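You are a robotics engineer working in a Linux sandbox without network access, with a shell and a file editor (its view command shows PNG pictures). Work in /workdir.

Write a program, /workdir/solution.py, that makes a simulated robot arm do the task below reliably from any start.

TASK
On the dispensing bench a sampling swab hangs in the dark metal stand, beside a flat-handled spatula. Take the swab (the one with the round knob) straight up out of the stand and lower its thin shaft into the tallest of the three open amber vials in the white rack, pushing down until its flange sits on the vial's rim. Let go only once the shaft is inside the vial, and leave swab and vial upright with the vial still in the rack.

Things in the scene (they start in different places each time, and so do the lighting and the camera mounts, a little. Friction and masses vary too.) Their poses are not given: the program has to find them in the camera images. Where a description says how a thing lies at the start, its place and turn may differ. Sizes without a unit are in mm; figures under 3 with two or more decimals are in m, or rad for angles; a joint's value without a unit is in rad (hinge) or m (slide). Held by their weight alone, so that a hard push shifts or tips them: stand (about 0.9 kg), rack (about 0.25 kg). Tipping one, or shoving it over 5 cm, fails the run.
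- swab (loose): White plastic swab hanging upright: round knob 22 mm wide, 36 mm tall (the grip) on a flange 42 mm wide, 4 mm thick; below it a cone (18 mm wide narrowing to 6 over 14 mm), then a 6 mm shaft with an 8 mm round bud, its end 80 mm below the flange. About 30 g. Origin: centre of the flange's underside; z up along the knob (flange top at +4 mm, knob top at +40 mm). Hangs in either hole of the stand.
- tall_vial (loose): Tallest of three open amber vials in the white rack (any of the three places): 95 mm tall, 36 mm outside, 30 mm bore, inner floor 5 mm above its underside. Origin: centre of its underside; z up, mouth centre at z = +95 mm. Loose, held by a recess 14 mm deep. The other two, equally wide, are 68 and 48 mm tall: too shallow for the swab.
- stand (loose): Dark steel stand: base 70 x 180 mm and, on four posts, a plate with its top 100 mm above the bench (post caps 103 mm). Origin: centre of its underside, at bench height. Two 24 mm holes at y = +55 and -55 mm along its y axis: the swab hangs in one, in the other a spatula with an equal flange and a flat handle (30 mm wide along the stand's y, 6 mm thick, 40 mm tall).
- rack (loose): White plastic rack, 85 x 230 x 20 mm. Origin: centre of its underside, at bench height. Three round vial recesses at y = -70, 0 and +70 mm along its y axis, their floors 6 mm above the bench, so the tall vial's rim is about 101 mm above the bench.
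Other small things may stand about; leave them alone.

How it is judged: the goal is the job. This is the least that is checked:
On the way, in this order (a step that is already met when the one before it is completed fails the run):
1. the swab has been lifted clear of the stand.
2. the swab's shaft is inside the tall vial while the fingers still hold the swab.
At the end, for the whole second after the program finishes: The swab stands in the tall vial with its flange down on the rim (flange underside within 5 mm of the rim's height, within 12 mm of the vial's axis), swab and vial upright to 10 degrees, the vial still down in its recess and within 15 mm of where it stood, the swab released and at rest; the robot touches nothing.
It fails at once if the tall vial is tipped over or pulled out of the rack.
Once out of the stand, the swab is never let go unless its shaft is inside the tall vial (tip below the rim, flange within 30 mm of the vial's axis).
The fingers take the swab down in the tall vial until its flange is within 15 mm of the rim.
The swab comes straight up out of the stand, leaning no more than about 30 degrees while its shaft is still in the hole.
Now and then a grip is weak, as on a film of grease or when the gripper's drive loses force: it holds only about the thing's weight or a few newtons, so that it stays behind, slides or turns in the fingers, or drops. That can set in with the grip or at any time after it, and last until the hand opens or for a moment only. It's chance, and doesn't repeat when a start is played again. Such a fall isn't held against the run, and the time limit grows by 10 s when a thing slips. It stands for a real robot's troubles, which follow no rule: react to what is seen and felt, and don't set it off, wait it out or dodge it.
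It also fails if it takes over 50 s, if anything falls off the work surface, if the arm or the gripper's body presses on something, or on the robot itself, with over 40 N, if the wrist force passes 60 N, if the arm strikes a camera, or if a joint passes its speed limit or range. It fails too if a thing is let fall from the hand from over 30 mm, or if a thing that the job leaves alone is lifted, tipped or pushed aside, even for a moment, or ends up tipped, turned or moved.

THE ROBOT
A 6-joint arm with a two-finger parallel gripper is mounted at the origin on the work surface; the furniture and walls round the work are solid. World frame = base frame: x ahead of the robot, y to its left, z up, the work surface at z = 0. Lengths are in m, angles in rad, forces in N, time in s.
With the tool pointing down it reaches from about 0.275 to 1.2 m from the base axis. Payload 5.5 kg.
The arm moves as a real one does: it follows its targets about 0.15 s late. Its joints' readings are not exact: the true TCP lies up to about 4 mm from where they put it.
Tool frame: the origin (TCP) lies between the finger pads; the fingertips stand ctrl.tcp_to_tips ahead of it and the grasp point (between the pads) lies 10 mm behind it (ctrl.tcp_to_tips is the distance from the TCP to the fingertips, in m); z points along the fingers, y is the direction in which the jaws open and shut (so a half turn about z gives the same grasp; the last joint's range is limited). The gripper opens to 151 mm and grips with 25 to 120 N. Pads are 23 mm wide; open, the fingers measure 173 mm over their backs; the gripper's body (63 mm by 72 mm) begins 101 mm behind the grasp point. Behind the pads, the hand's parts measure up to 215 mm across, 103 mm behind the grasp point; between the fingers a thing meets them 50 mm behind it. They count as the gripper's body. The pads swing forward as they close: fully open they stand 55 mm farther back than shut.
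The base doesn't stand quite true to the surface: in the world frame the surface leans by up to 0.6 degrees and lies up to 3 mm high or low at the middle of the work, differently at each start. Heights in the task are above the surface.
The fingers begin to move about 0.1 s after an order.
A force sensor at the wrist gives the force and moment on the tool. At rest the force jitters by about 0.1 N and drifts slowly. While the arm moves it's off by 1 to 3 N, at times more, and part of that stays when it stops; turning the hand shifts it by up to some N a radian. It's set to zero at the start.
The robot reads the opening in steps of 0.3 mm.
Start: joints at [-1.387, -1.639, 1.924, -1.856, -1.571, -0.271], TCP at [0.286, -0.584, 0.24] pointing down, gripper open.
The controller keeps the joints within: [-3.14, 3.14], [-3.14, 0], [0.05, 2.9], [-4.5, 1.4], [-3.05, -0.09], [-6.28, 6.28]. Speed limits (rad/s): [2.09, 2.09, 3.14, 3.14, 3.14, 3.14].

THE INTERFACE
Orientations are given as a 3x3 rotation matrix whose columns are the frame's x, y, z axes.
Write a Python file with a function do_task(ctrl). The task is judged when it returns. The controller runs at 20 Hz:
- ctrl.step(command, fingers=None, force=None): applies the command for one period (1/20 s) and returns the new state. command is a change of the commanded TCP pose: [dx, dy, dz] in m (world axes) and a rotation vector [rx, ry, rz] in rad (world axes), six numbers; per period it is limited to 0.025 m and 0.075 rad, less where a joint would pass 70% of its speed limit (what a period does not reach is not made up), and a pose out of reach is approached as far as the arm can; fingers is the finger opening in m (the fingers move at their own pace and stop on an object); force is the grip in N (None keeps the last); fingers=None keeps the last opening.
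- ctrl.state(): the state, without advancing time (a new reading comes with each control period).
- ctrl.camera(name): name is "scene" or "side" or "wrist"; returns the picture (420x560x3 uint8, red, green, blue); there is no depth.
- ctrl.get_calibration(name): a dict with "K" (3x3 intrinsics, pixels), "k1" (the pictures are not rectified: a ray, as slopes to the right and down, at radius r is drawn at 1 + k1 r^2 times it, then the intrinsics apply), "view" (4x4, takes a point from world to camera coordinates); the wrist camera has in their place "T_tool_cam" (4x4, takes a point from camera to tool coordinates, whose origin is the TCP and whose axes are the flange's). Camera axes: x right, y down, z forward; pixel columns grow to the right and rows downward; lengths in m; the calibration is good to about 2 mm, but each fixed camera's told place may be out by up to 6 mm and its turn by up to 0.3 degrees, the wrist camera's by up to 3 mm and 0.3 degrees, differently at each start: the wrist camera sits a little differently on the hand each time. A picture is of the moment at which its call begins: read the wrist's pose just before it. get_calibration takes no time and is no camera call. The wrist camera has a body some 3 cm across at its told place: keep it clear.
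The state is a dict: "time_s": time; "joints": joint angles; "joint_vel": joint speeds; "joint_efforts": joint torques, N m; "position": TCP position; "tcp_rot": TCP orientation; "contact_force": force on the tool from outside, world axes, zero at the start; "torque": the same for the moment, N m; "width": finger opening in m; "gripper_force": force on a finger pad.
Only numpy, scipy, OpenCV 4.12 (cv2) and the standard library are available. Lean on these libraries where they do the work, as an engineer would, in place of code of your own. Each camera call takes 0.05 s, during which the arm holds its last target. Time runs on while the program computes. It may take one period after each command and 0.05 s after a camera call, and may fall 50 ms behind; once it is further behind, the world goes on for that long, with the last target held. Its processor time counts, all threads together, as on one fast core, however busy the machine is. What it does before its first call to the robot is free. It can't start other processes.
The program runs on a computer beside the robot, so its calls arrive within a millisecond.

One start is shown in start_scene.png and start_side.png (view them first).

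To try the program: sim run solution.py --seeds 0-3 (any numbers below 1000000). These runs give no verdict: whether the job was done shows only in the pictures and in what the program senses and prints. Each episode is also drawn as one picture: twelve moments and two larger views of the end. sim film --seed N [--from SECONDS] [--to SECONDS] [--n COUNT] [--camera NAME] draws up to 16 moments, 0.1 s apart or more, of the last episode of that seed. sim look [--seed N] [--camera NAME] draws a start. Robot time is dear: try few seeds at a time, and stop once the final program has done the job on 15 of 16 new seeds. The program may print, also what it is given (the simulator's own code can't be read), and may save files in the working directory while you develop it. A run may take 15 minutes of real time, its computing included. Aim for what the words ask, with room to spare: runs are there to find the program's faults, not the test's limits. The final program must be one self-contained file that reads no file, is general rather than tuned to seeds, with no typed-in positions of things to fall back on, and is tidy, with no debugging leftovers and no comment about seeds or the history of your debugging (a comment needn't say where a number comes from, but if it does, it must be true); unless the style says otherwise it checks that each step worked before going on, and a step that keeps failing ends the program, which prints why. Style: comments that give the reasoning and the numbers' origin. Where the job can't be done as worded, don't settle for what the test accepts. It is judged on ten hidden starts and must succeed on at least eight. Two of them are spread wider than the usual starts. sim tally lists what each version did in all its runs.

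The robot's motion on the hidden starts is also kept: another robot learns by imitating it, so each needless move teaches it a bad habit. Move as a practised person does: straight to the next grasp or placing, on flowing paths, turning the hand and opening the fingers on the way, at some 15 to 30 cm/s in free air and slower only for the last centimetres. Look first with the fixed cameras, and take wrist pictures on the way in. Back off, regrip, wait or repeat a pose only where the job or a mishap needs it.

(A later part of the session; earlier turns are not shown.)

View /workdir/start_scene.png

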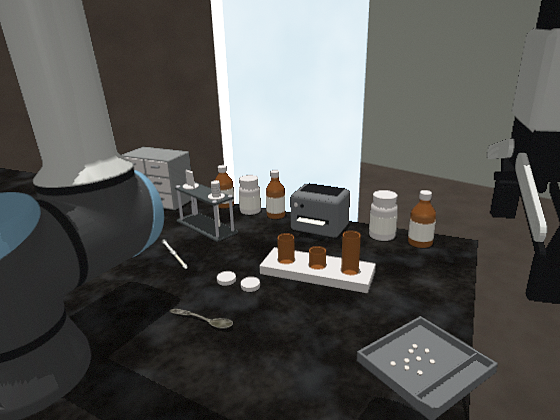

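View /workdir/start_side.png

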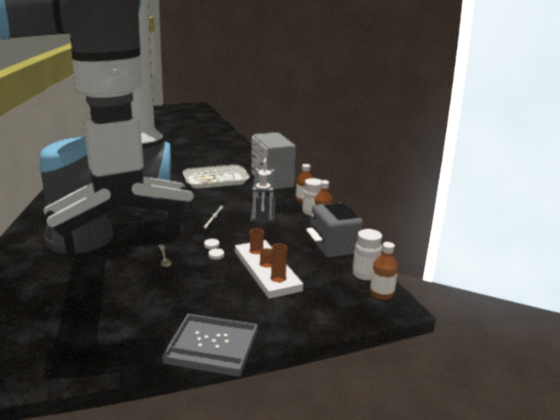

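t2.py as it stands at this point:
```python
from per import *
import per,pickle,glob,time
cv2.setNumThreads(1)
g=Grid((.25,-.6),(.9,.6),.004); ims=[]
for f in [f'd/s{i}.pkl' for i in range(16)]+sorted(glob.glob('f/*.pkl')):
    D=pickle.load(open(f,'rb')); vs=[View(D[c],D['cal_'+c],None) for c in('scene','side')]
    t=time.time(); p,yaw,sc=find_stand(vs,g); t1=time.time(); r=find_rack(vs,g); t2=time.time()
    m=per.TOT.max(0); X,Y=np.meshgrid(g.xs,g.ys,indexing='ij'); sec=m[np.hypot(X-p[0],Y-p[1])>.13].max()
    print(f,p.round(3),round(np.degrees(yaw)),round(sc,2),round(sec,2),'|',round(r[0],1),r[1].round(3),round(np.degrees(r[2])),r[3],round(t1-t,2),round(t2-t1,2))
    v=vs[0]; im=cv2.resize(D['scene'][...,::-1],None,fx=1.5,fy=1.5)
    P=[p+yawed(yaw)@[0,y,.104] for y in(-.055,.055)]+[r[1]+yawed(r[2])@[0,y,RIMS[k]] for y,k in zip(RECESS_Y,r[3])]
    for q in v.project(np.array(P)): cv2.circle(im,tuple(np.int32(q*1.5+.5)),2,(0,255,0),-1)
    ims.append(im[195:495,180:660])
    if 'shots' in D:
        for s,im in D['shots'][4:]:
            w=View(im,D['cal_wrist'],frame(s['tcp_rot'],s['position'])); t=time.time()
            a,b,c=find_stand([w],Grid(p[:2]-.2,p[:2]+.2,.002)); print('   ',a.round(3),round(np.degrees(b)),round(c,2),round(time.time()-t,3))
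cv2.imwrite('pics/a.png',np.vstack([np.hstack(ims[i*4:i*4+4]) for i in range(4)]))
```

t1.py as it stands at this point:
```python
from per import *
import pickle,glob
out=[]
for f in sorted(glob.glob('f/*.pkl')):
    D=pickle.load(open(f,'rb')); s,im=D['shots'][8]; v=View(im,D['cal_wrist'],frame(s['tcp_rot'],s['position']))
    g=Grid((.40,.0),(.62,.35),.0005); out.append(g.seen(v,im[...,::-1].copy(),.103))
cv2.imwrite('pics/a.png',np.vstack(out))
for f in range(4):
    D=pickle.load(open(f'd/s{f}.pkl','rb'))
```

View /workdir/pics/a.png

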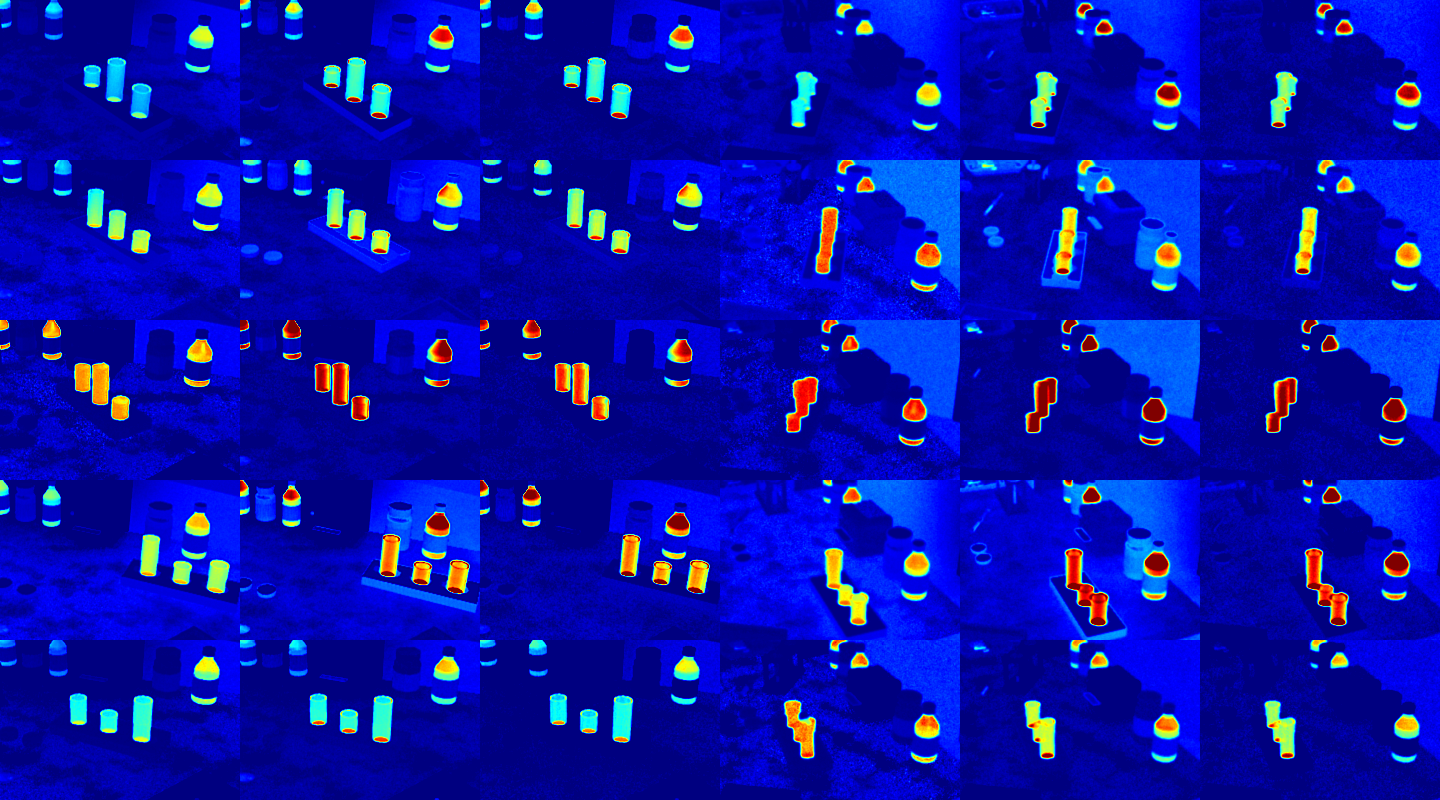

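```bash
cd /workdir; cat > a_geo.py <<'E'
"""Take the swab out of its stand and seat it in the tallest vial.

The fixed cameras find stand and rack to about a centimetre. Wrist pictures taken on the
way refine swab and vial, and tell the round knob from the spatula's flat handle. The same
camera then watches the swab in the fingers, so its mounting error cancels at the vial.
"""
import itertools
from collections import deque

import cv2
import numpy as np
from scipy.spatial.transform import Rotation

cv2.setNumThreads(1)

# Sizes from the task sheet, in m. Round parts are (lower z, upper z, radius).
FLANGE = (0.0, 0.004, 0.021)
KNOB = (0.004, 0.040, 0.011)
CONE = (-0.014, 0.0, 0.006)         # taken as a cylinder of its mean radius
SHAFT = (-0.080, -0.014, 0.003)
SWAB = (FLANGE, KNOB, CONE, SHAFT)
SWAB_LENGTH = 0.080
PLATE_Z, HOLE_Y = 0.100, 0.055
HANDLE_TOP = 0.044
RACK_TOP, RECESS_Y = 0.020, (-0.070, 0.0, 0.070)
RIMS = (0.054, 0.074, 0.101)        # the three vials' heights on the 6 mm recess floor
VIAL = (RACK_TOP - RIMS[2], 0.0, 0.018)     # the part above the rack; origin in the mouth
GRASP_POINT = np.array([0.0, 0.0, -0.010])  # in the tool frame
# The stand's posts, measured in rectified wrist pictures.
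POSTS = [(x, y) for x in (-0.024, 0.024) for y in (-0.078, 0.078)]

UP = np.array([0.0, 0.0, 1.0])
YAWS = np.radians(np.arange(-90, 90, 5))    # stand and rack repeat after half a turn
SEARCH_AREA = ((0.25, -0.60), (0.90, 0.60))  # the bench ahead, where the hand reaches well


class Failure(Exception):
    """A step could not be done."""


# ---------------------------------------------------------------- geometry and pictures

def unit(v):
    return v / (np.linalg.norm(v, axis=-1, keepdims=True) + 1e-12)


def turn(rotvec):
    return Rotation.from_rotvec(rotvec).as_matrix()


def rotvec_of(rot):
    return Rotation.from_matrix(rot).as_rotvec()


def frame(rot, pos):
    pose = np.eye(4)
    pose[:3, :3], pose[:3, 3] = rot, pos
    return pose


def apply(pose, points):
    return points @ pose[:3, :3].T + pose[:3, 3]


def ring(count):
    angles = np.arange(count) * 2 * np.pi / count
    return np.stack([np.cos(angles), np.sin(angles), np.zeros(count)], -1)


def sample(channel, pixels):
    return cv2.remap(channel, pixels.astype(np.float32), None, cv2.INTER_LINEAR,
                     borderMode=cv2.BORDER_REPLICATE)


def brighter(difference):
    """A soft yes/no for a step in log brightness, so that no single hard edge dominates."""
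    return np.tanh(difference / 0.25)


class View:
    """One picture, with the pose of its camera and of the tool at that moment."""

    def __init__(self, image, calibration, tool):
        self.K, self.k1, self.tool = np.asarray(calibration["K"]), calibration["k1"], tool
        self.fixed = "view" in calibration
        self.to_camera = (np.asarray(calibration["view"]) if self.fixed
                          else np.linalg.inv(tool @ calibration["T_tool_cam"]))
        self.centre = np.linalg.inv(self.to_camera)[:3, 3]
        self.size = np.array(image.shape[1::-1])
        # Log brightness gives an edge the same height in light and in shadow.
        self.light = cv2.log(cv2.cvtColor(image, cv2.COLOR_RGB2GRAY).astype(np.float32) + 25)
        # Red minus green is over 22 on the vials and under 14 on wall and bench. It is
        # capped, so that a vial's outline is the only edge it has.
        excess = cv2.GaussianBlur(image[..., 0].astype(np.float32) - image[..., 1], (3, 3), 0.7)
        self.amber = np.clip((excess - 16) / 10, -1, 1)

    def project(self, points):
        x, y, z = np.moveaxis(apply(self.to_camera, points), -1, 0)
        z = np.maximum(z, 1e-3)
        x, y = x / z, y / z
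        # The cap on the radius keeps rays far outside the picture from folding back in.
        gain = 1 + self.k1 * np.minimum(x * x + y * y, 1.5)
        return np.stack([self.K[0, 0] * gain * x + self.K[0, 2],
                         self.K[1, 1] * gain * y + self.K[1, 2]], -1)

    def shows(self, points, border=4):
        pixels = self.project(points)
        return np.all((pixels > border) & (pixels < self.size - border), -1)


class Grid:
    """A patch of the bench plan, onto which pictures are mapped at known heights."""

    def __init__(self, low, high, cell):
        self.cell = cell
        axes = [np.arange(a, b, cell) for a, b in zip(low, high)]
        self.points = np.concatenate(np.meshgrid(*axes, [0.0], indexing="ij"), -1)

    def seen(self, view, channel, z):
        return sample(channel, view.project(self.points + z * UP))

    def shifter(self, layer, reach=0.15):
        """A function giving, for every cell, the layer's value at an offset from it."""
        pad = int(reach / self.cell) + 1
        padded = cv2.copyMakeBorder(layer, pad, pad, pad, pad, cv2.BORDER_REPLICATE)

        def at(offset):
            i, j = (pad + round(offset[k] / self.cell) for k in (0, 1))
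            return padded[i:i + layer.shape[0], j:j + layer.shape[1]]
        return at

    def discs(self, layer, inner, outer, count):
        """How much each cell looks like the centre of a bright disc, from -1 to 1."""
        at = self.shifter(layer, outer)
        return sum(brighter(at(inner * d) - at(outer * d)) for d in ring(count)) / count

    def peak(self, score):
        return float(score.max()), self.points.reshape(-1, 3)[score.argmax()]


# ---------------------------------------------------------------- coarse searches

def find_stand(views, grid, yaws):
    """Score (1 at best), place and yaw of the best match of two flanges and four posts."""
    layers = []
    for view in views:
        top = grid.seen(view, view.light, PLATE_Z + FLANGE[1])
        if view.fixed:
            # Seen from the side, the posts are bright upright lines some 3 pixels wide.
            flange = grid.discs(top, 0.016, 0.028, 12)
            beside = np.maximum(np.roll(view.light, 3, 1), np.roll(view.light, -3, 1))
            line = brighter(np.maximum(view.light - beside, 0))
            post = sum(grid.seen(view, line, z) for z in (0.015, 0.035, 0.055, 0.075)) / 4
        else:
            flange = grid.discs(top, 0.018, 0.025, 16)
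            post = grid.discs(top, 0.002, 0.009, 8)
        layers.append((grid.shifter(flange / 4), grid.shifter(post / 8)))
    # The cameras' calibrations disagree a little, so with several each gets a cell of slack.
    slack = np.ones((3, 3) if len(views) > 1 else (1, 1), np.uint8)
    matches = []
    for yaw in yaws:
        rot = turn(yaw * UP)[:2, :2]
        score = sum(cv2.dilate(sum(flange(rot @ (0, y)) for y in (-HOLE_Y, HOLE_Y))
                               + sum(post(rot @ p) for p in POSTS), slack)
                    for flange, post in layers)
        matches.append((*grid.peak(score / len(views)), yaw))
    return max(matches, key=lambda match: match[0])


def find_rack(views, grid):
    """Score (1 at best), place, yaw and the vials' order for the best match of the rack."""
    # Each vial should be amber below its rim and not above; these heights lie between the
    # rims as the cameras see them. The space above counts half: a vial behind may fill it.
    levels = (0.032, 0.067, 0.091, 0.118)
    amber = [sum(grid.seen(view, cv2.blur(view.amber, (9, 1)), z) for view in views) for z in levels]
    vials = [sum(layer * (1 if z < rim else -0.5) for z, layer in zip(levels, amber)) for rim in RIMS]
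    light = sum(grid.seen(view, view.light, RACK_TOP) for view in views) / len(views)
    # Pairs of points just inside and just outside the white top's edge.
    border = [((x * sx, y * sy), (u * sx, v * sy)) for sx in (-1, 1) for sy in (-1, 1)
              for x, y, u, v in ((0.034, 0.100, 0.060, 0.100), (0.030, 0.105, 0.030, 0.135))]
    vials, light = [grid.shifter(v) for v in vials], grid.shifter(light)
    matches = []
    for yaw in YAWS:
        rot = turn(yaw * UP)[:2, :2]
        body = sum(np.minimum(light(rot @ a) - light(rot @ b), 0.8) for a, b in border)
        slots = [[vial(rot @ (0, y)) for vial in vials] for y in RECESS_Y]
        for order in itertools.permutations(range(3)):
            score = body + slots[0][order[0]] + slots[1][order[1]] + slots[2][order[2]]
            matches.append((*grid.peak(score), yaw, order))
    score, place, yaw, order = max(matches, key=lambda match: match[0])
    return score / (0.8 * len(border) + 9 * len(views)), place, yaw, order


def knob_evidence(view, flange, yaw):
    """Positive if a round knob stands on this flange, negative if the flat handle does."""
    rot = turn(yaw * UP)
    disc = ring(24)
    blade = np.array([(side, y, 0) for side in (-1, 1) for y in np.linspace(-0.013, 0.013, 12)])
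    outlines = ((KNOB[1], 0.009 * disc, 0.0135 * disc),
                (HANDLE_TOP, blade * (0.001, 1, 1), blade * (0.0055, 1, 1)))
    play = np.array(list(itertools.product((-0.001, 0, 0.001), (-0.001, 0, 0.001), (0,))))[:, None]
    scores = []
    for top, *probes in outlines:
        inside, outside = (sample(view.light, view.project(flange + top * UP + play + p @ rot.T))
                           for p in probes)
        scores.append(brighter(inside - outside).mean(1).max())
    return scores[0] - scores[1]


# ---------------------------------------------------------------- outline tracking

def covered(eye, points, part, margin=0.0015):
    """Which sight lines from the eye through the points pass through a round part."""
    low, high, radius = part
    rays = points - eye
    ends = (np.array([low - margin, high + margin]) - eye[2]) / (rays[:, 2:] + 1e-12)
    nearest = -(rays[:, :2] @ eye[:2]) / ((rays[:, :2] ** 2).sum(1) + 1e-12)
    along = np.clip(nearest, ends.min(1), ends.max(1))
    return np.linalg.norm(eye[:2] + along[:, None] * rays[:, :2], axis=1) < radius + margin


def outline(parts, eye):
    """Points on the silhouette of stacked cylinders, their tangents and their parts' centres."""
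    found = []
    for part in parts:
        if part is CONE:
            continue
        low, high, radius = part
        around = ring(int(radius / 0.0005))
        wall_seen = around @ eye > radius
        points, tangents = [], []
        for z, end_seen in ((low, eye[2] < low), (high, eye[2] > high)):
            arc = around[wall_seen != end_seen]
            points.append(radius * arc + z * UP)
            tangents.append(np.cross(UP, arc))
        distance = np.hypot(*eye[:2])
        if distance > radius:
            length = (high - low) * distance / np.linalg.norm(eye)
            heights = np.linspace(low, high, int(length / 0.003) + 2)[1:-1, None] * UP
            for side in (-1, 1):
                angle = np.arctan2(eye[1], eye[0]) + side * np.arccos(radius / distance)
                points.append(radius * np.array([np.cos(angle), np.sin(angle), 0]) + heights)
                tangents.append(np.tile(UP, (len(heights), 1)))
        points, tangents = np.vstack(points), np.vstack(tangents)
        free = np.ones(len(points), bool)
        for other in parts:
            if other is not part:
                free &= ~covered(eye, points, other)
        centres = np.tile((low + high) / 2 * UP, (len(points), 1))
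        found.append(np.stack([points, tangents, centres])[:, free])
    return np.concatenate(found, 1)


def edges(view, channel, parts, pose, reach, hidden):
    """Search across the expected outline for the bright-to-dark step.

    Returns the outline's points, their normals in the picture, the step's distance in
    pixels, and whether there was one.
    """
    points, tangents, centres = outline(parts, apply(np.linalg.inv(pose), view.centre))
    points, ahead, centres = (apply(pose, p) for p in (points, points + 1e-3 * tangents, centres))
    keep = view.shows(points) & ~hidden(view, points)
    points = points[keep]
    pixels = view.project(points)
    normals = unit(view.project(ahead[keep]) - pixels)[:, ::-1] * (1, -1)
    normals *= np.sign(((pixels - view.project(centres[keep])) * normals).sum(1))[:, None]
    if not len(points):
        return points, normals, np.zeros(0), np.zeros(0, bool)
    offsets = np.arange(-reach - 1.5, reach + 1.6, 0.5)
    profile = sample(channel, pixels[:, None] + offsets[:, None] * normals[:, None])
    drop, offsets = profile[:, :-4] - profile[:, 4:], offsets[2:-2]
    best = (drop * np.exp(-0.5 * (offsets / reach) ** 2))[:, 1:-1].argmax(1) + 1
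    before, peak, after = (drop[np.arange(len(drop)), best + k] for k in (-1, 0, 1))
    fraction = np.clip(0.5 * (after - before) / np.maximum(2 * peak - before - after, 1e-6), -1, 1)
    return points, normals, offsets[best] + 0.5 * fraction, peak > 0.15


class Track:
    """The pose of a round thing and its covariance: an iterated Kalman filter on outlines."""

    def __init__(self, parts, channel, pose, sigmas):
        self.parts, self.channel, self.pose = parts, channel, pose
        self.covariance = np.diag(np.square(sigmas))
        self.sightings = 0

    @property
    def position(self):
        return self.pose[:3, 3]

    @property
    def axis(self):
        return self.pose[:3, 2]

    def moved(self, change):
        return frame(turn(change[3:]) @ self.pose[:3, :3], self.position + change[:3])

    def update(self, view, reaches, hidden, base=np.eye(4), least=0.5):
        """Fit to a picture, with the pose given in the frame `base`.

        Returns the share of the outline that matched; under `least`, nothing is changed.
        """
        # Three more unknowns take up what is peculiar to the picture, in pixels: a shift
        # (pose reading, calibration) and the swelling of the outline by blur.
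        shift = 3.0 if view.fixed else 0.4
        prior = np.zeros((9, 9))
        prior[:6, :6] = np.linalg.inv(self.covariance)
        prior[6:, 6:] = np.diag(np.array([shift, shift, 0.7]) ** -2)
        change = np.zeros(9)
        for reach in reaches:
            pose = base @ self.moved(change[:6])
            points, normals, distance, found = edges(view, getattr(view, self.channel), self.parts,
                                                     pose, reach, hidden)
            if found.sum() < 12:
                return 0.0
            axes = base[:3, :3].T[:, None]
            motions = np.concatenate([axes + 0 * points, np.cross(axes, points - pose[:3, 3])])
            flow = (view.project(points + 1e-4 * motions) - view.project(points)) / 1e-4
            jacobian = np.column_stack([(flow * normals).sum(-1).T, normals, np.ones(len(points))])
            target = distance + jacobian[:, :6] @ change[:6]
            for scale in (reach, reach / 2, 1.0, 1.0):
                weights = found / (1 + ((target - jacobian @ change) / scale) ** 2) ** 2
                information = prior + jacobian.T @ (weights[:, None] * jacobian)
                change = np.linalg.solve(information, jacobian.T @ (weights * target))
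        share = np.mean(found & (np.abs(target - jacobian @ change) < 1.2))
        if share >= least:
            self.pose, self.covariance = self.moved(change[:6]), np.linalg.inv(information)[:6, :6]
            self.sightings += 1
        return share


def behind_hand(view, points, opening):
    """Which points the fingers or the hand hide from the wrist camera."""
    to_tool = np.linalg.inv(view.tool)
    eye, points = apply(to_tool, view.centre), apply(to_tool, points)
    half = opening / 2 - 0.001
    boxes = [((-0.013, half, -0.11), (0.013, half + 0.030, 0.009)),
             ((-0.013, -half - 0.030, -0.11), (0.013, -half, 0.009)),
             ((-0.022, half + 0.020, -0.11), (0.022, half + 0.060, -0.030)),
             ((-0.022, -half - 0.060, -0.11), (0.022, -half - 0.020, -0.030)),
             ((-0.036, -0.05, -0.25), (0.036, 0.05, -0.105))]
    crossing = (np.array(boxes)[:, :, None] - eye) / (points - eye + 1e-12)
    enter, leave = crossing.min(1).max(-1), crossing.max(1).min(-1)
    return np.any((enter < leave) & (enter < 1) & (leave > 0), 0)
E
cat > t2.py <<'E'
from a_geo import *
import pickle,glob,time
g=Grid(*SEARCH_AREA,.004); ims=[]
for f in [f'd/s{i}.pkl' for i in range(16)]+sorted(glob.glob('f/*.pkl')):
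    D=pickle.load(open(f,'rb')); vs=[View(D[c],D['cal_'+c],None) for c in('scene','side')]
    t=time.time(); sc,p,yaw=find_stand(vs,g,YAWS); t1=time.time(); r=find_rack(vs,Grid(*SEARCH_AREA,.006)); t2=time.time()
    print(f,p.round(3),round(np.degrees(yaw)),round(sc,2),'|',round(r[0],2),r[1].round(3),round(np.degrees(r[2])),r[3],round(t1-t,2),round(t2-t1,2))
    if 'shots' in D:
        tr=None
        for s,im in D['shots'][4:]:
            t=time.time(); w=View(im,D['cal_wrist'],frame(s['tcp_rot'],s['position']))
            if tr is None:
                c,a,b=find_stand([w],Grid(p[:2]-.13,p[:2]+.13,.002),yaw+np.radians(np.arange(-12,13,2))); print('   ',a.round(3),round(np.degrees(b)),round(c,2),round(time.time()-t,3))
                if c>.7: tr=[Track((FLANGE,),'light',frame(np.eye(3),a+turn(b*UP)@[0,y,.1]),[.005,.005,.004,.003,.003,.003]) for y in(-.055,.055)]
            if tr:
                t=time.time(); print('     ',[(round(k.update(w,(4,2),lambda v,p:behind_hand(v,p,.06)),2),(k.position*1000).round(1),round(knob_evidence(w,k.position,b),2)) for k in tr],round(time.time()-t,3))
E
python3 t2.py | sed 's/np.float..//g;s/array//g'
```

```text
d/s0.pkl [0.482 0.168 0.   ] -20 0.56 | 0.91 [ 0.508 -0.21   0.   ] 10 (2, 0, 1) 0.13 0.11
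d/s1.pkl [0.53  0.216 0.   ] -20 0.67 | 0.98 [ 0.61 -0.24  0.  ] 20 (1, 0, 2) 0.11 0.07
d/s2.pkl [0.458 0.248 0.   ] 15 0.52 | 0.95 [ 0.628 -0.33   0.   ] 15 (1, 0, 2) 0.13 0.09
d/s3.pkl [0.454 0.112 0.   ] -20 0.65 | 0.92 [ 0.556 -0.258  0.   ] -15 (2, 1, 0) 0.1 0.08
d/s4.pkl [0.494 0.196 0.   ] -15 0.62 | 0.91 [ 0.574 -0.222  0.   ] -5 (2, 1, 0) 0.14 0.07
d/s5.pkl [0.53  0.136 0.   ] -20 0.7 | 0.97 [ 0.484 -0.174  0.   ] -25 (0, 1, 2) 0.1 0.06
d/s6.pkl [0.506 0.228 0.   ] -20 0.62 | 0.95 [ 0.514 -0.072  0.   ] 20 (0, 1, 2) 0.09 0.07
d/s7.pkl [0.486 0.196 0.   ] 10 0.63 | 0.87 [ 0.502 -0.234  0.   ] -15 (1, 2, 0) 0.12 0.09
d/s8.pkl [0.502 0.108 0.   ] -20 0.55 | 0.89 [ 0.55 -0.18  0.  ] 15 (0, 1, 2) 0.12 0.08
d/s9.pkl [0.498 0.12  0.   ] -20 0.79 | 0.97 [ 0.592 -0.204  0.   ] 5 (2, 1, 0) 0.12 0.09
d/s10.pkl [0.454 0.096 0.   ] -5 0.66 | 0.94 [ 0.532 -0.294  0.   ] 15 (0, 1, 2) 0.1 0.07
d/s11.pkl [ 0.534 -0.012  0.   ] -5 0.54 | 0.9 [ 0.526 -0.264  0.   ] -15 (1, 2, 0) 0.11 0.08
d/s12.pkl [0.498 0.232 0.   ] -15 0.66 | 0.78 [ 0.562 -0.18   0.   ] -10 (0, 1, 2) 0.11 0.08
d/s13.pkl [0.546 0.18  0.   ] -5 0.58 | 1.0 [ 0.592 -0.198  0.   ] 20 (2, 1, 0) 0.09 0.06
d/s14.pkl [0.554 0.076 0.   ] 0 0.65 | 0.95 [ 0.556 -0.222  0.   ] 15 (1, 2, 0) 0.11 0.1
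d/s15.pkl [0.506 0.196 0.   ] 0 0.66 | 0.93 [ 0.532 -0.186  0.   ] -25 (0, 2, 1) 0.12 0.07
f/s395479.pkl [0.474 0.124 0.   ] -10 0.7 | 0.98 [ 0.604 -0.318  0.   ] 20 (1, 0, 2) 0.1 0.08
    [0.416 0.116 0.   ] 2 0.33 0.015
    [0.478 0.118 0.   ] -4 0.54 0.014
    [0.484 0.118 0.   ] -10 0.63 0.014
    [0.484 0.122 0.   ] -10 0.9 0.013
      [((0.95), ([475.2,  67.2, 100.1]), (-0.25)), ((0.81), ([493.8, 176.3,  99.8]), (0.67))] 0.011
      [((1.0), ([474.9,  67.7,  98.6]), (-0.51)), ((0.9), ([493.7, 176.4,  99.8]), (0.59))] 0.01
      [((0.88), ([474.8,  67.7,  98.8]), (-0.63)), ((1.0), ([493.6, 176.5,  99.7]), (0.35))] 0.009
      [((0.9), ([474.7,  67.7,  98.9]), (-0.71)), ((1.0), ([493.5, 176.5,  99.7]), (0.5))] 0.01
      [((0.93), ([474.6,  67.8,  98.8]), (-0.58)), ((0.95), ([493.4, 176.6,  99.7]), (0.56))] 0.017
      [((0.96), ([474.6,  67.8,  98.7]), (-0.58)), ((0.98), ([493.3, 176.6,  99.8]), (0.6))] 0.018
f/s397528.pkl [0.482 0.168 0.   ] -20 0.56 | 0.91 [ 0.508 -0.21   0.   ] 10 (2, 0, 1) 0.09 0.08
    [0.426 0.126 0.   ] -8 0.43 0.014
    [0.472 0.164 0.   ] -20 0.51 0.015
    [0.476 0.162 0.   ] -22 0.55 0.016
    [0.476 0.162 0.   ] -22 0.92 0.015
      [((0.83), ([455. , 110.6, 100.5]), (0.58)), ((0.88), ([496.8, 214.3, 100.7]), (-0.48))] 0.015
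      [((1.0), ([455.5, 109.4, 103.4]), (0.41)), ((0.9), ([496.9, 212.3, 103.4]), (-0.73))] 0.016
      [((0.88), ([455.7, 109.2, 104. ]), (0.5)), ((0.95), ([497.1, 211.6, 104.6]), (-0.28))] 0.016
      [((1.0), ([455.8, 109.2, 104. ]), (0.31)), ((1.0), ([497.1, 211.5, 104.9]), (-0.05))] 0.012
      [((1.0), ([455.8, 109.2, 104. ]), (0.19)), ((0.9), ([497.1, 211.4, 105. ]), (-0.11))] 0.011
      [((1.0), ([455.8, 109.2, 103.9]), (0.15)), ((0.9), ([497.1, 211.4, 105. ]), (-0.2))] 0.011
f/s398471.pkl [0.522 0.184 0.   ] 5 0.6 | 0.96 [ 0.604 -0.18   0.   ] 10 (2, 0, 1) 0.09 0.08
    [0.404 0.138 0.   ] 11 0.28 0.013
    [0.406 0.14  0.   ] 11 0.3 0.014
    [0.526 0.19  0.   ] 5 0.62 0.015
    [0.526 0.192 0.   ] 5 0.88 0.015
      [((0.95), ([529.2, 137.8,  99.8]), (-0.4)), ((0.81), ([521.7, 248.1, 100. ]), (0.62))] 0.018
      [((0.95), ([529.1, 138. ,  99.5]), (0.12)), ((0.81), ([521.6, 248.5,  99.5]), (0.6))] 0.018
      [((1.0), ([529.1, 138.2,  98.9]), (-0.05)), ((0.88), ([521.6, 248.4,  99.6]), (0.5))] 0.017
      [((0.93), ([529.1, 138.3,  98.7]), (-0.18)), ((1.0), ([521.6, 248.3,  99.8]), (0.36))] 0.015
      [((0.93), ([529.1, 138.3,  98.7]), (-0.23)), ((1.0), ([521.6, 248.3,  99.8]), (1.23))] 0.016
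      [((0.93), ([529. , 138.4,  98.7]), (-0.22)), ((1.0), ([521.6, 248.3,  99.9]), (1.24))] 0.017
```

```bash
cd /workdir; cat > b_arm.py <<'E'


# ---------------------------------------------------------------- motion

TICK = 0.025                # half a control period
CRUISE, TURN_RATE = 0.28, 0.8


class Arm:
    """Flowing motion: a lead pose runs along straight legs, the command is its moving average.

    Averaging over 0.45 s rounds the corners and ramps the speed, yet keeps the legs straight,
    and a goal may move while the hand is under way.
    """

    WINDOW = np.hanning(20)[1:-1] / np.hanning(20).sum()

    def __init__(self, ctrl):
        self.ctrl = ctrl
        self.calibration = {name: ctrl.get_calibration(name) for name in ("scene", "side", "wrist")}
        self.state = ctrl.state()
        self.fingers = None
        self.steps = 0
        self.command = self.tool
        self.halt()

    @property
    def tool(self):
        return frame(self.state["tcp_rot"], self.state["position"])

    @property
    def time(self):
        return self.state["time_s"]

    def view(self, name):
        self.state = self.ctrl.state()
        return View(self.ctrl.camera(name), self.calibration[name], self.tool)

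    def halt(self):
        """Drop the motion under way: the target becomes the place where the hand is."""
        self.lead = self.tool
        self.trail = deque([self.lead] * len(self.WINDOW), len(self.WINDOW))
        self.owed = 0

    def _send(self):
        mean = np.tensordot(self.WINDOW, np.array(self.trail), 1)
        left, _, right = np.linalg.svd(mean[:3, :3])
        shift = mean[:3, 3] - self.command[:3, 3]
        spin = rotvec_of(left @ right @ self.command[:3, :3].T)
        # Stay inside the controller's limits, or the command kept here would drift from its own.
        share = 1 / max(1, np.linalg.norm(shift) / 0.0245, np.linalg.norm(spin) / 0.07)
        shift, spin = share * shift, share * spin
        self.command = frame(turn(spin) @ self.command[:3, :3], self.command[:3, 3] + shift)
        self.state = self.ctrl.step(np.concatenate([shift, spin]), self.fingers, GRIP_FORCE)

    def _period(self, advance, look, guard):
        """One command, and after every third a wrist picture for `look`."""
        self.steps += 1
        picture = look is not None and self.steps % 3 == 0
        # A picture holds the target for a period; the commands around it share that way.
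        for _ in range(2 + picture + self.owed):
            advance()
            self.trail.append(self.lead)
        self.owed = int(picture)
        self._send()
        if guard:
            guard()
        if picture:
            look(self.view("wrist"))

    def move(self, goal, speed=CRUISE, look=None, guard=None, turn_early=1.0):
        """Run the lead to the pose that `goal()` gives; the hand is still moving on return."""
        arrived = False

        def advance():
            nonlocal arrived
            target = goal()
            shift = target[:3, 3] - self.lead[:3, 3]
            spin = rotvec_of(target[:3, :3] @ self.lead[:3, :3].T)
            turn_ticks = np.linalg.norm(spin) / TURN_RATE / TICK
            ticks = max(1.0, np.linalg.norm(shift) / speed / TICK, turn_ticks)
            spin = spin / max(1.0, turn_ticks, ticks / turn_early)
            self.lead = frame(turn(spin) @ self.lead[:3, :3], self.lead[:3, 3] + shift / ticks)
            arrived = ticks == 1.0

        while not arrived:
            self._period(advance, look, guard)

    def hold(self, seconds, look=None, guard=None, until=lambda: False):
        """Keep the lead where it is, until the condition is met or the time is up."""
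        end = self.time + seconds
        while self.time < end and not until():
            self._period(lambda: None, look, guard)
        return until()

    def settle(self, within=0.001, look=None, guard=None):
        self.hold(0.9, look, guard,
                  lambda: np.linalg.norm(self.state["position"] - self.lead[:3, 3]) < within)
E
cat > c_task.py <<'E'

GRIP_FORCE=40
OPENING=0.048
def do_task(ctrl):
    arm=Arm(ctrl)
    vs=[arm.view(n) for n in ('scene','side')]
    sc,stand,syaw=find_stand(vs,Grid(*SEARCH_AREA,.004),YAWS)
    rs,rack,ryaw,order=find_rack(vs,Grid(*SEARCH_AREA,.006))
    vial=Track((VIAL,),'amber',frame(np.eye(3),rack+turn(ryaw*UP)@[0,RECESS_Y[order.index(2)],RIMS[2]]),[.008,.008,.004,.006,.006,.001])
    print(sc,stand,rs,vial.position,order)
    across=unit(stand-rack); x=np.cross(across,UP); x*=np.sign(x@stand); R=np.column_stack([x,np.cross(-UP,x),-UP])
    S={'fl':None,'ev':0,'yaw':syaw}
    hid=lambda v,p:behind_hand(v,p,arm.state['width'])
    def look(v):
        if S['fl'] is None:
            c,a,b=find_stand([v],Grid(stand[:2]-.13,stand[:2]+.13,.002),syaw+np.radians(np.arange(-12,13,2)))
            if c<.7: return
            S['yaw']=b; S['fl']=[Track((FLANGE,),'light',frame(np.eye(3),a+turn(b*UP)@[0,y,.1]),[.005,.005,.004,.003,.003,.001]) for y in(-.055,.055)]
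        sh=[k.update(v,(4,2),hid) for k in S['fl']]
        if min(sh)>.5: S['ev']+=knob_evidence(v,S['fl'][1].position,S['yaw'])-knob_evidence(v,S['fl'][0].position,S['yaw'])
        print(round(arm.time,2),np.round(sh,2),round(S['ev'],2),(sw()*1000).round(1))
    def sw(): return stand+PLATE_Z*UP if S['fl'] is None else S['fl'][int(S['ev']>0)].position
    arm.fingers=OPENING
    arm.move(lambda:frame(R,sw()+.095*UP),look=look,turn_early=1.8)
    arm.move(lambda:frame(R,sw()+.05*UP),.18,look=look)
    arm.move(lambda:frame(R,sw()+.019*UP),.10)
    arm.settle(.003)
    arm.fingers=0.0
    arm.hold(.5)
    print('w',arm.state['width'],arm.state['gripper_force'],arm.state['contact_force'])
    p=sw().copy()
    def look2(v):
        sh=vial.update(v,(10,4,2) if not vial.sightings else (3,2),lambda v,p:hid(v,p)|covered(v.centre-v.tool[:3,3]+.019*UP,p-v.tool[:3,3]+.019*UP,FLANGE,.003)) if v.shows(vial.position,20) else 0
        print(round(arm.time,2),round(sh,2),(vial.position*1000).round(1),arm.state['width'],round(arm.state['gripper_force'],1))
    arm.move(lambda:frame(R,p+.17*UP),.2,look=look2)
    arm.move(lambda:frame(R,vial.position+.15*UP),look=look2)
    arm.move(lambda:frame(R,vial.position+.027*UP),.12,look=look2)
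    f0=arm.state['contact_force']
    class C(Exception): pass
    def g():
        print('  ',round(arm.time,2),round((arm.state['position']-vial.position)[2]*1000,1),arm.state['contact_force'].round(1))
        if arm.state['contact_force'][2]-f0[2]>5: raise C
    try:
        arm.move(lambda:frame(R,vial.position+.012*UP),.015,guard=g); arm.settle(guard=g)
    except C: arm.halt()
    arm.fingers=OPENING
    arm.hold(.4,guard=lambda:print(arm.state['contact_force'].round(1),arm.state['width']))
    arm.move(lambda:frame(R,vial.position+.09*UP),.15,look=look2); arm.settle()
E
cat > d_log.py <<'E'

import pickle as _pk, os as _os
_task=do_task
class _Spy:
    def __init__(s,c): s.c=c; s.log={'shots':[],'states':[],'cal':{n:c.get_calibration(n) for n in('scene','side','wrist')}}; s.tcp_to_tips=c.tcp_to_tips
    def get_calibration(s,n): return s.c.get_calibration(n)
    def state(s): s.last=s.c.state(); return s.last
    def step(s,cmd,f=None,force=None):
        if 'SABOTAGE' in globals(): f=SABOTAGE(s,f)
        s.last=s.c.step(cmd,f,force); s.log['states'].append((s.last,np.array(cmd),f)); return s.last
    def camera(s,n): im=s.c.camera(n); s.log['shots'].append((n,s.last,im)); return im
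def do_task(ctrl):
    s=_Spy(ctrl); name='%06d'%(abs(s.log['cal']['scene']['view'][0,3])*1e6); print('LOG',name)
    try: _task(s)
    finally: _pk.dump(s.log,open('logs/'+name+'.pkl','wb'))
E
mkdir -p logs; cat a_geo.py b_arm.py c_task.py d_log.py > dev.py; sim run dev.py --seeds 0-1
```

```text
seed 0: ran (11.15 s)
  peaks (forces smoothed over 0.04 s; joint_speed as a share of its limit): {'wrist_N': 22.62, 'joint_speed': 0.38}
  printed:
    LOG 397528
    0.5597360134124756 [0.482 0.168 0.   ] 0.9119731090107903 [ 0.52015537 -0.27893654  0.101     ] (2, 0, 1)
    2.45 [0.81 0.86] -0.74 [454.8 111.3 100.4]
    2.65 [0.86 0.88] -1.73 [455.3 109.9 102.9]
    2.85 [1.  0.9] -2.77 [455.6 109.3 104.3]
    w 0.019596 40.44429941276434 [-4.44448788 -1.36106094  5.56902406]
    4.25 0 [ 520.2 -278.9  101. ] 0.019596 40.4
    4.45 0 [ 520.2 -278.9  101. ] 0.019596 39.9
    4.65 0 [ 520.2 -278.9  101. ] 0.019596 39.9
    4.85 0 [ 520.2 -278.9  101. ] 0.019596 39.9
    5.05 0 [ 520.2 -278.9  101. ] 0.019596 39.9
    5.25 0 [ 520.2 -278.9  101. ] 0.019596 39.9
    5.45 0 [ 520.2 -278.9  101. ] 0.019596 39.9
    5.65 0.71 [ 517.1 -282.   103.3] 0.019596 39.9
    5.85 0.71 [ 517.3 -281.5  104.2] 0.019596 39.9
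    6.05 0.79 [ 517.2 -282.1  103.6] 0.019596 39.9
    6.25 0.97 [ 517.3 -281.2  105. ] 0.019596 39.9
    6.45 1.0 [ 517.2 -281.1  105.4] 0.019596 39.9
    6.65 1.0 [ 517.1 -281.6  104.6] 0.019596 39.9
    6.85 1.0 [ 517.1 -281.9  104.2] 0.019596 39.9
    7.05 1.0 [ 517.  -281.9  104.1] 0.019596 39.9
    7.25 1.0 [ 517.  -281.9  104. ] 0.019596 39.9
    7.45 1.0 [ 517. -282.  104.] 0.019596 39.9
       7.55 55.1 [-3.1 -0.9 -1.9]
       7.6 49.9 [-3.2 -1.2  0.1]
       7.65 44.4 [-3.6 -1.7 -0.5]
       7.7 39.2 [-3.4 -1.1 -1.2]
       7.75 34.7 [-3.7 -1.2 -0.8]
       7.8 31.2 [-3.1 -0.9 -0.8]
       7.85 28.7 [-3.1 -1.3 -0.7]
       7.9 26.9 [-3.3 -1.  -0.4]
       7.95 25.6 [-3.3 -1.2 -0.4]
       8.0 24.7 [-3.5 -1.3 -0.2]
       8.05 23.8 [-3.2 -1.  -0.5]
       8.1 23.0 [-3.1 -1.1 -0. ]
       8.15 22.2 [-3.4 -1.3 -0.1]
       8.2 21.5 [-3.4 -1.3 -0.2]
       8.25 20.7 [-3.3 -1.6 -0. ]
       8.3 20.0 [-3.1 -1.4 -0.1]
       8.35 19.2 [-3.6 -1.7  0.2]
       8.4 18.5 [-3.5 -1.4  1.1]
       8.45 18.2 [-5.1  1.1 16.6]
    [-5.7  2.8 25. ] 0.019596
    [-5.5  2.1 18.7] 0.019596
    [-3.4 -1.3 -0.4] 0.025944
    [-3.3 -1.6 -0.2] 0.033948
    [-3.3 -1.4  0.1] 0.041951999999999996
    [-3.3 -1.4 -0.1] 0.047748
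    [-3.2 -1.4  0. ] 0.048024
    [-3.2 -1.4 -0.1] 0.048024
    9.0 1.0 [ 517.1 -282.   103.9] 0.048024 0.0
    9.2 1.0 [ 517.1 -282.   103.8] 0.048024 0.0
seed 1: ran (11.55 s)
  peaks (forces smoothed over 0.04 s; joint_speed as a share of its limit): {'wrist_N': 14.91, 'joint_speed': 0.36}
  printed:
    LOG 404612
    0.6886782646179199 [0.506 0.124 0.   ] 0.9031186338330879 [ 0.526 -0.228  0.101] (1, 2, 0)
    2.25 [0.88 1.  ] 0.98 [486.5 187.7 101.1]
    2.45 [0.93 0.79] 2.35 [486.4 186.9 101.6]
    2.65 [0.95 0.81] 3.17 [486.5 186.5 102. ]
    2.85 [1.   0.83] 3.99 [486.4 186.7 101.7]
    3.05 [0.95 0.93] 4.91 [486.3 186.8 101.6]
    3.25 [0.9  0.97] 6.16 [486.3 187.  101.4]
    w 0.019596 40.437339600111954 [0.4712575  2.72532003 5.16880476]
    4.65 0 [ 526. -228.  101.] 0.019596 40.1
    4.85 0 [ 526. -228.  101.] 0.019596 39.9
    5.05 0 [ 526. -228.  101.] 0.019596 39.9
    5.25 0 [ 526. -228.  101.] 0.019596 39.9
    5.45 0 [ 526. -228.  101.] 0.019596 39.9
    5.65 0 [ 526. -228.  101.] 0.019596 39.9
    5.85 0 [ 526. -228.  101.] 0.019596 39.9
    6.05 0.79 [ 526.7 -225.1  100.1] 0.019596 39.9
    6.25 0.77 [ 526.7 -225.4  100. ] 0.019596 39.9
    6.45 0.68 [ 527.1 -223.1  102.5] 0.019596 39.9
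    6.65 0.91 [ 527.7 -220.4  106. ] 0.019596 39.9
    6.85 1.0 [ 527.8 -220.4  105.9] 0.019596 39.9
    7.05 1.0 [ 527.7 -220.6  105.5] 0.019596 39.9
    7.25 1.0 [ 527.7 -220.7  105.2] 0.019596 39.9
    7.45 1.0 [ 527.7 -220.8  105.2] 0.019596 39.9
    7.65 1.0 [ 527.7 -220.8  105.1] 0.019596 39.9
       7.85 61.8 [ 0.3  2.8 -0.2]
       7.9 55.7 [ 0.6  2.3 -0.2]
       7.95 49.7 [ 1.5  2.4 -0.1]
       8.0 44.0 [ 0.5  2.6 -0.2]
       8.05 39.0 [ 0.3  2.9 -1.1]
       8.1 34.5 [ 0.4  2.4 -0.7]
       8.15 31.0 [ 1.   2.1 -0.8]
       8.2 28.4 [ 0.9  2.8 -1.2]
       8.25 26.5 [ 0.4  2.4 -0.8]
       8.3 25.2 [ 0.5  2.5 -0.2]
       8.35 24.2 [ 0.7  2.2 -0.4]
       8.4 23.4 [ 1.   2.3 -0.1]
       8.45 22.6 [ 1.   2.4 -0.5]
       8.5 21.8 [ 1.   2.3 -0.3]
       8.55 21.0 [ 0.7  2.5 -0.1]
       8.6 20.3 [ 0.6  2.6 -0.4]
       8.65 19.5 [ 0.7  2.4 -0.3]
       8.7 18.8 [ 0.7  2.3 -0.3]
       8.75 18.0 [ 0.9  2.3 -0.2]
       8.8 17.3 [ 0.7  2.3 -0.4]
       8.85 16.5 [-0.4  2.8  9.8]
    [-0.9  4.4 17. ] 0.019596
    [ 0.   3.4 10.1] 0.019596
    [ 0.6  2.4 -0.2] 0.025944
    [ 0.8  2.3 -0. ] 0.033672
    [0.7 2.3 0.1] 0.041676
    [1.  2.3 0.2] 0.047748
    [0.8 2.3 0. ] 0.048024
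    [1.  2.4 0.1] 0.048024
    9.35 1.0 [ 527.7 -220.8  105. ] 0.048024 0.0
    9.55 1.0 [ 527.7 -220.8  104.9] 0.048024 0.0
    9.75 0.92 [ 527.7 -220.8  104.9] 0.048024 0.0
seed 0 drawn, picture: /workdir/pics/film_31_0.png
seed 1 drawn, picture: /workdir/pics/film_31_1.png
2 run
```

View /workdir/pics/film_31_0.png

```bash
cd /workdir; cat > m4.py <<'E'
import pickle,cv2,numpy as np,sys
ims=[]
for f in sys.argv[1:]:
    L=pickle.load(open(f'logs/{f}.pkl','rb')); sh=[s for s in L['shots'] if s[0]=='wrist']; n=len(sh)
    for k in (n-23,n-21,n-19,n-15,n-12,n-9,n-6,n-3):
        _,s,im=sh[k]; x=cv2.resize(im[110:290,210:390,::-1],None,fx=2.7,fy=2.7,interpolation=cv2.INTER_CUBIC); cv2.putText(x,'%.2f'%s['time_s'],(5,20),0,.7,(0,255,0),2); ims.append(x)
cv2.imwrite('pics/a.png',np.vstack([np.hstack(ims[i:i+4]) for i in range(0,len(ims),4)]))
E
python3 m4.py 397528 404612
```

View /workdir/pics/a.png

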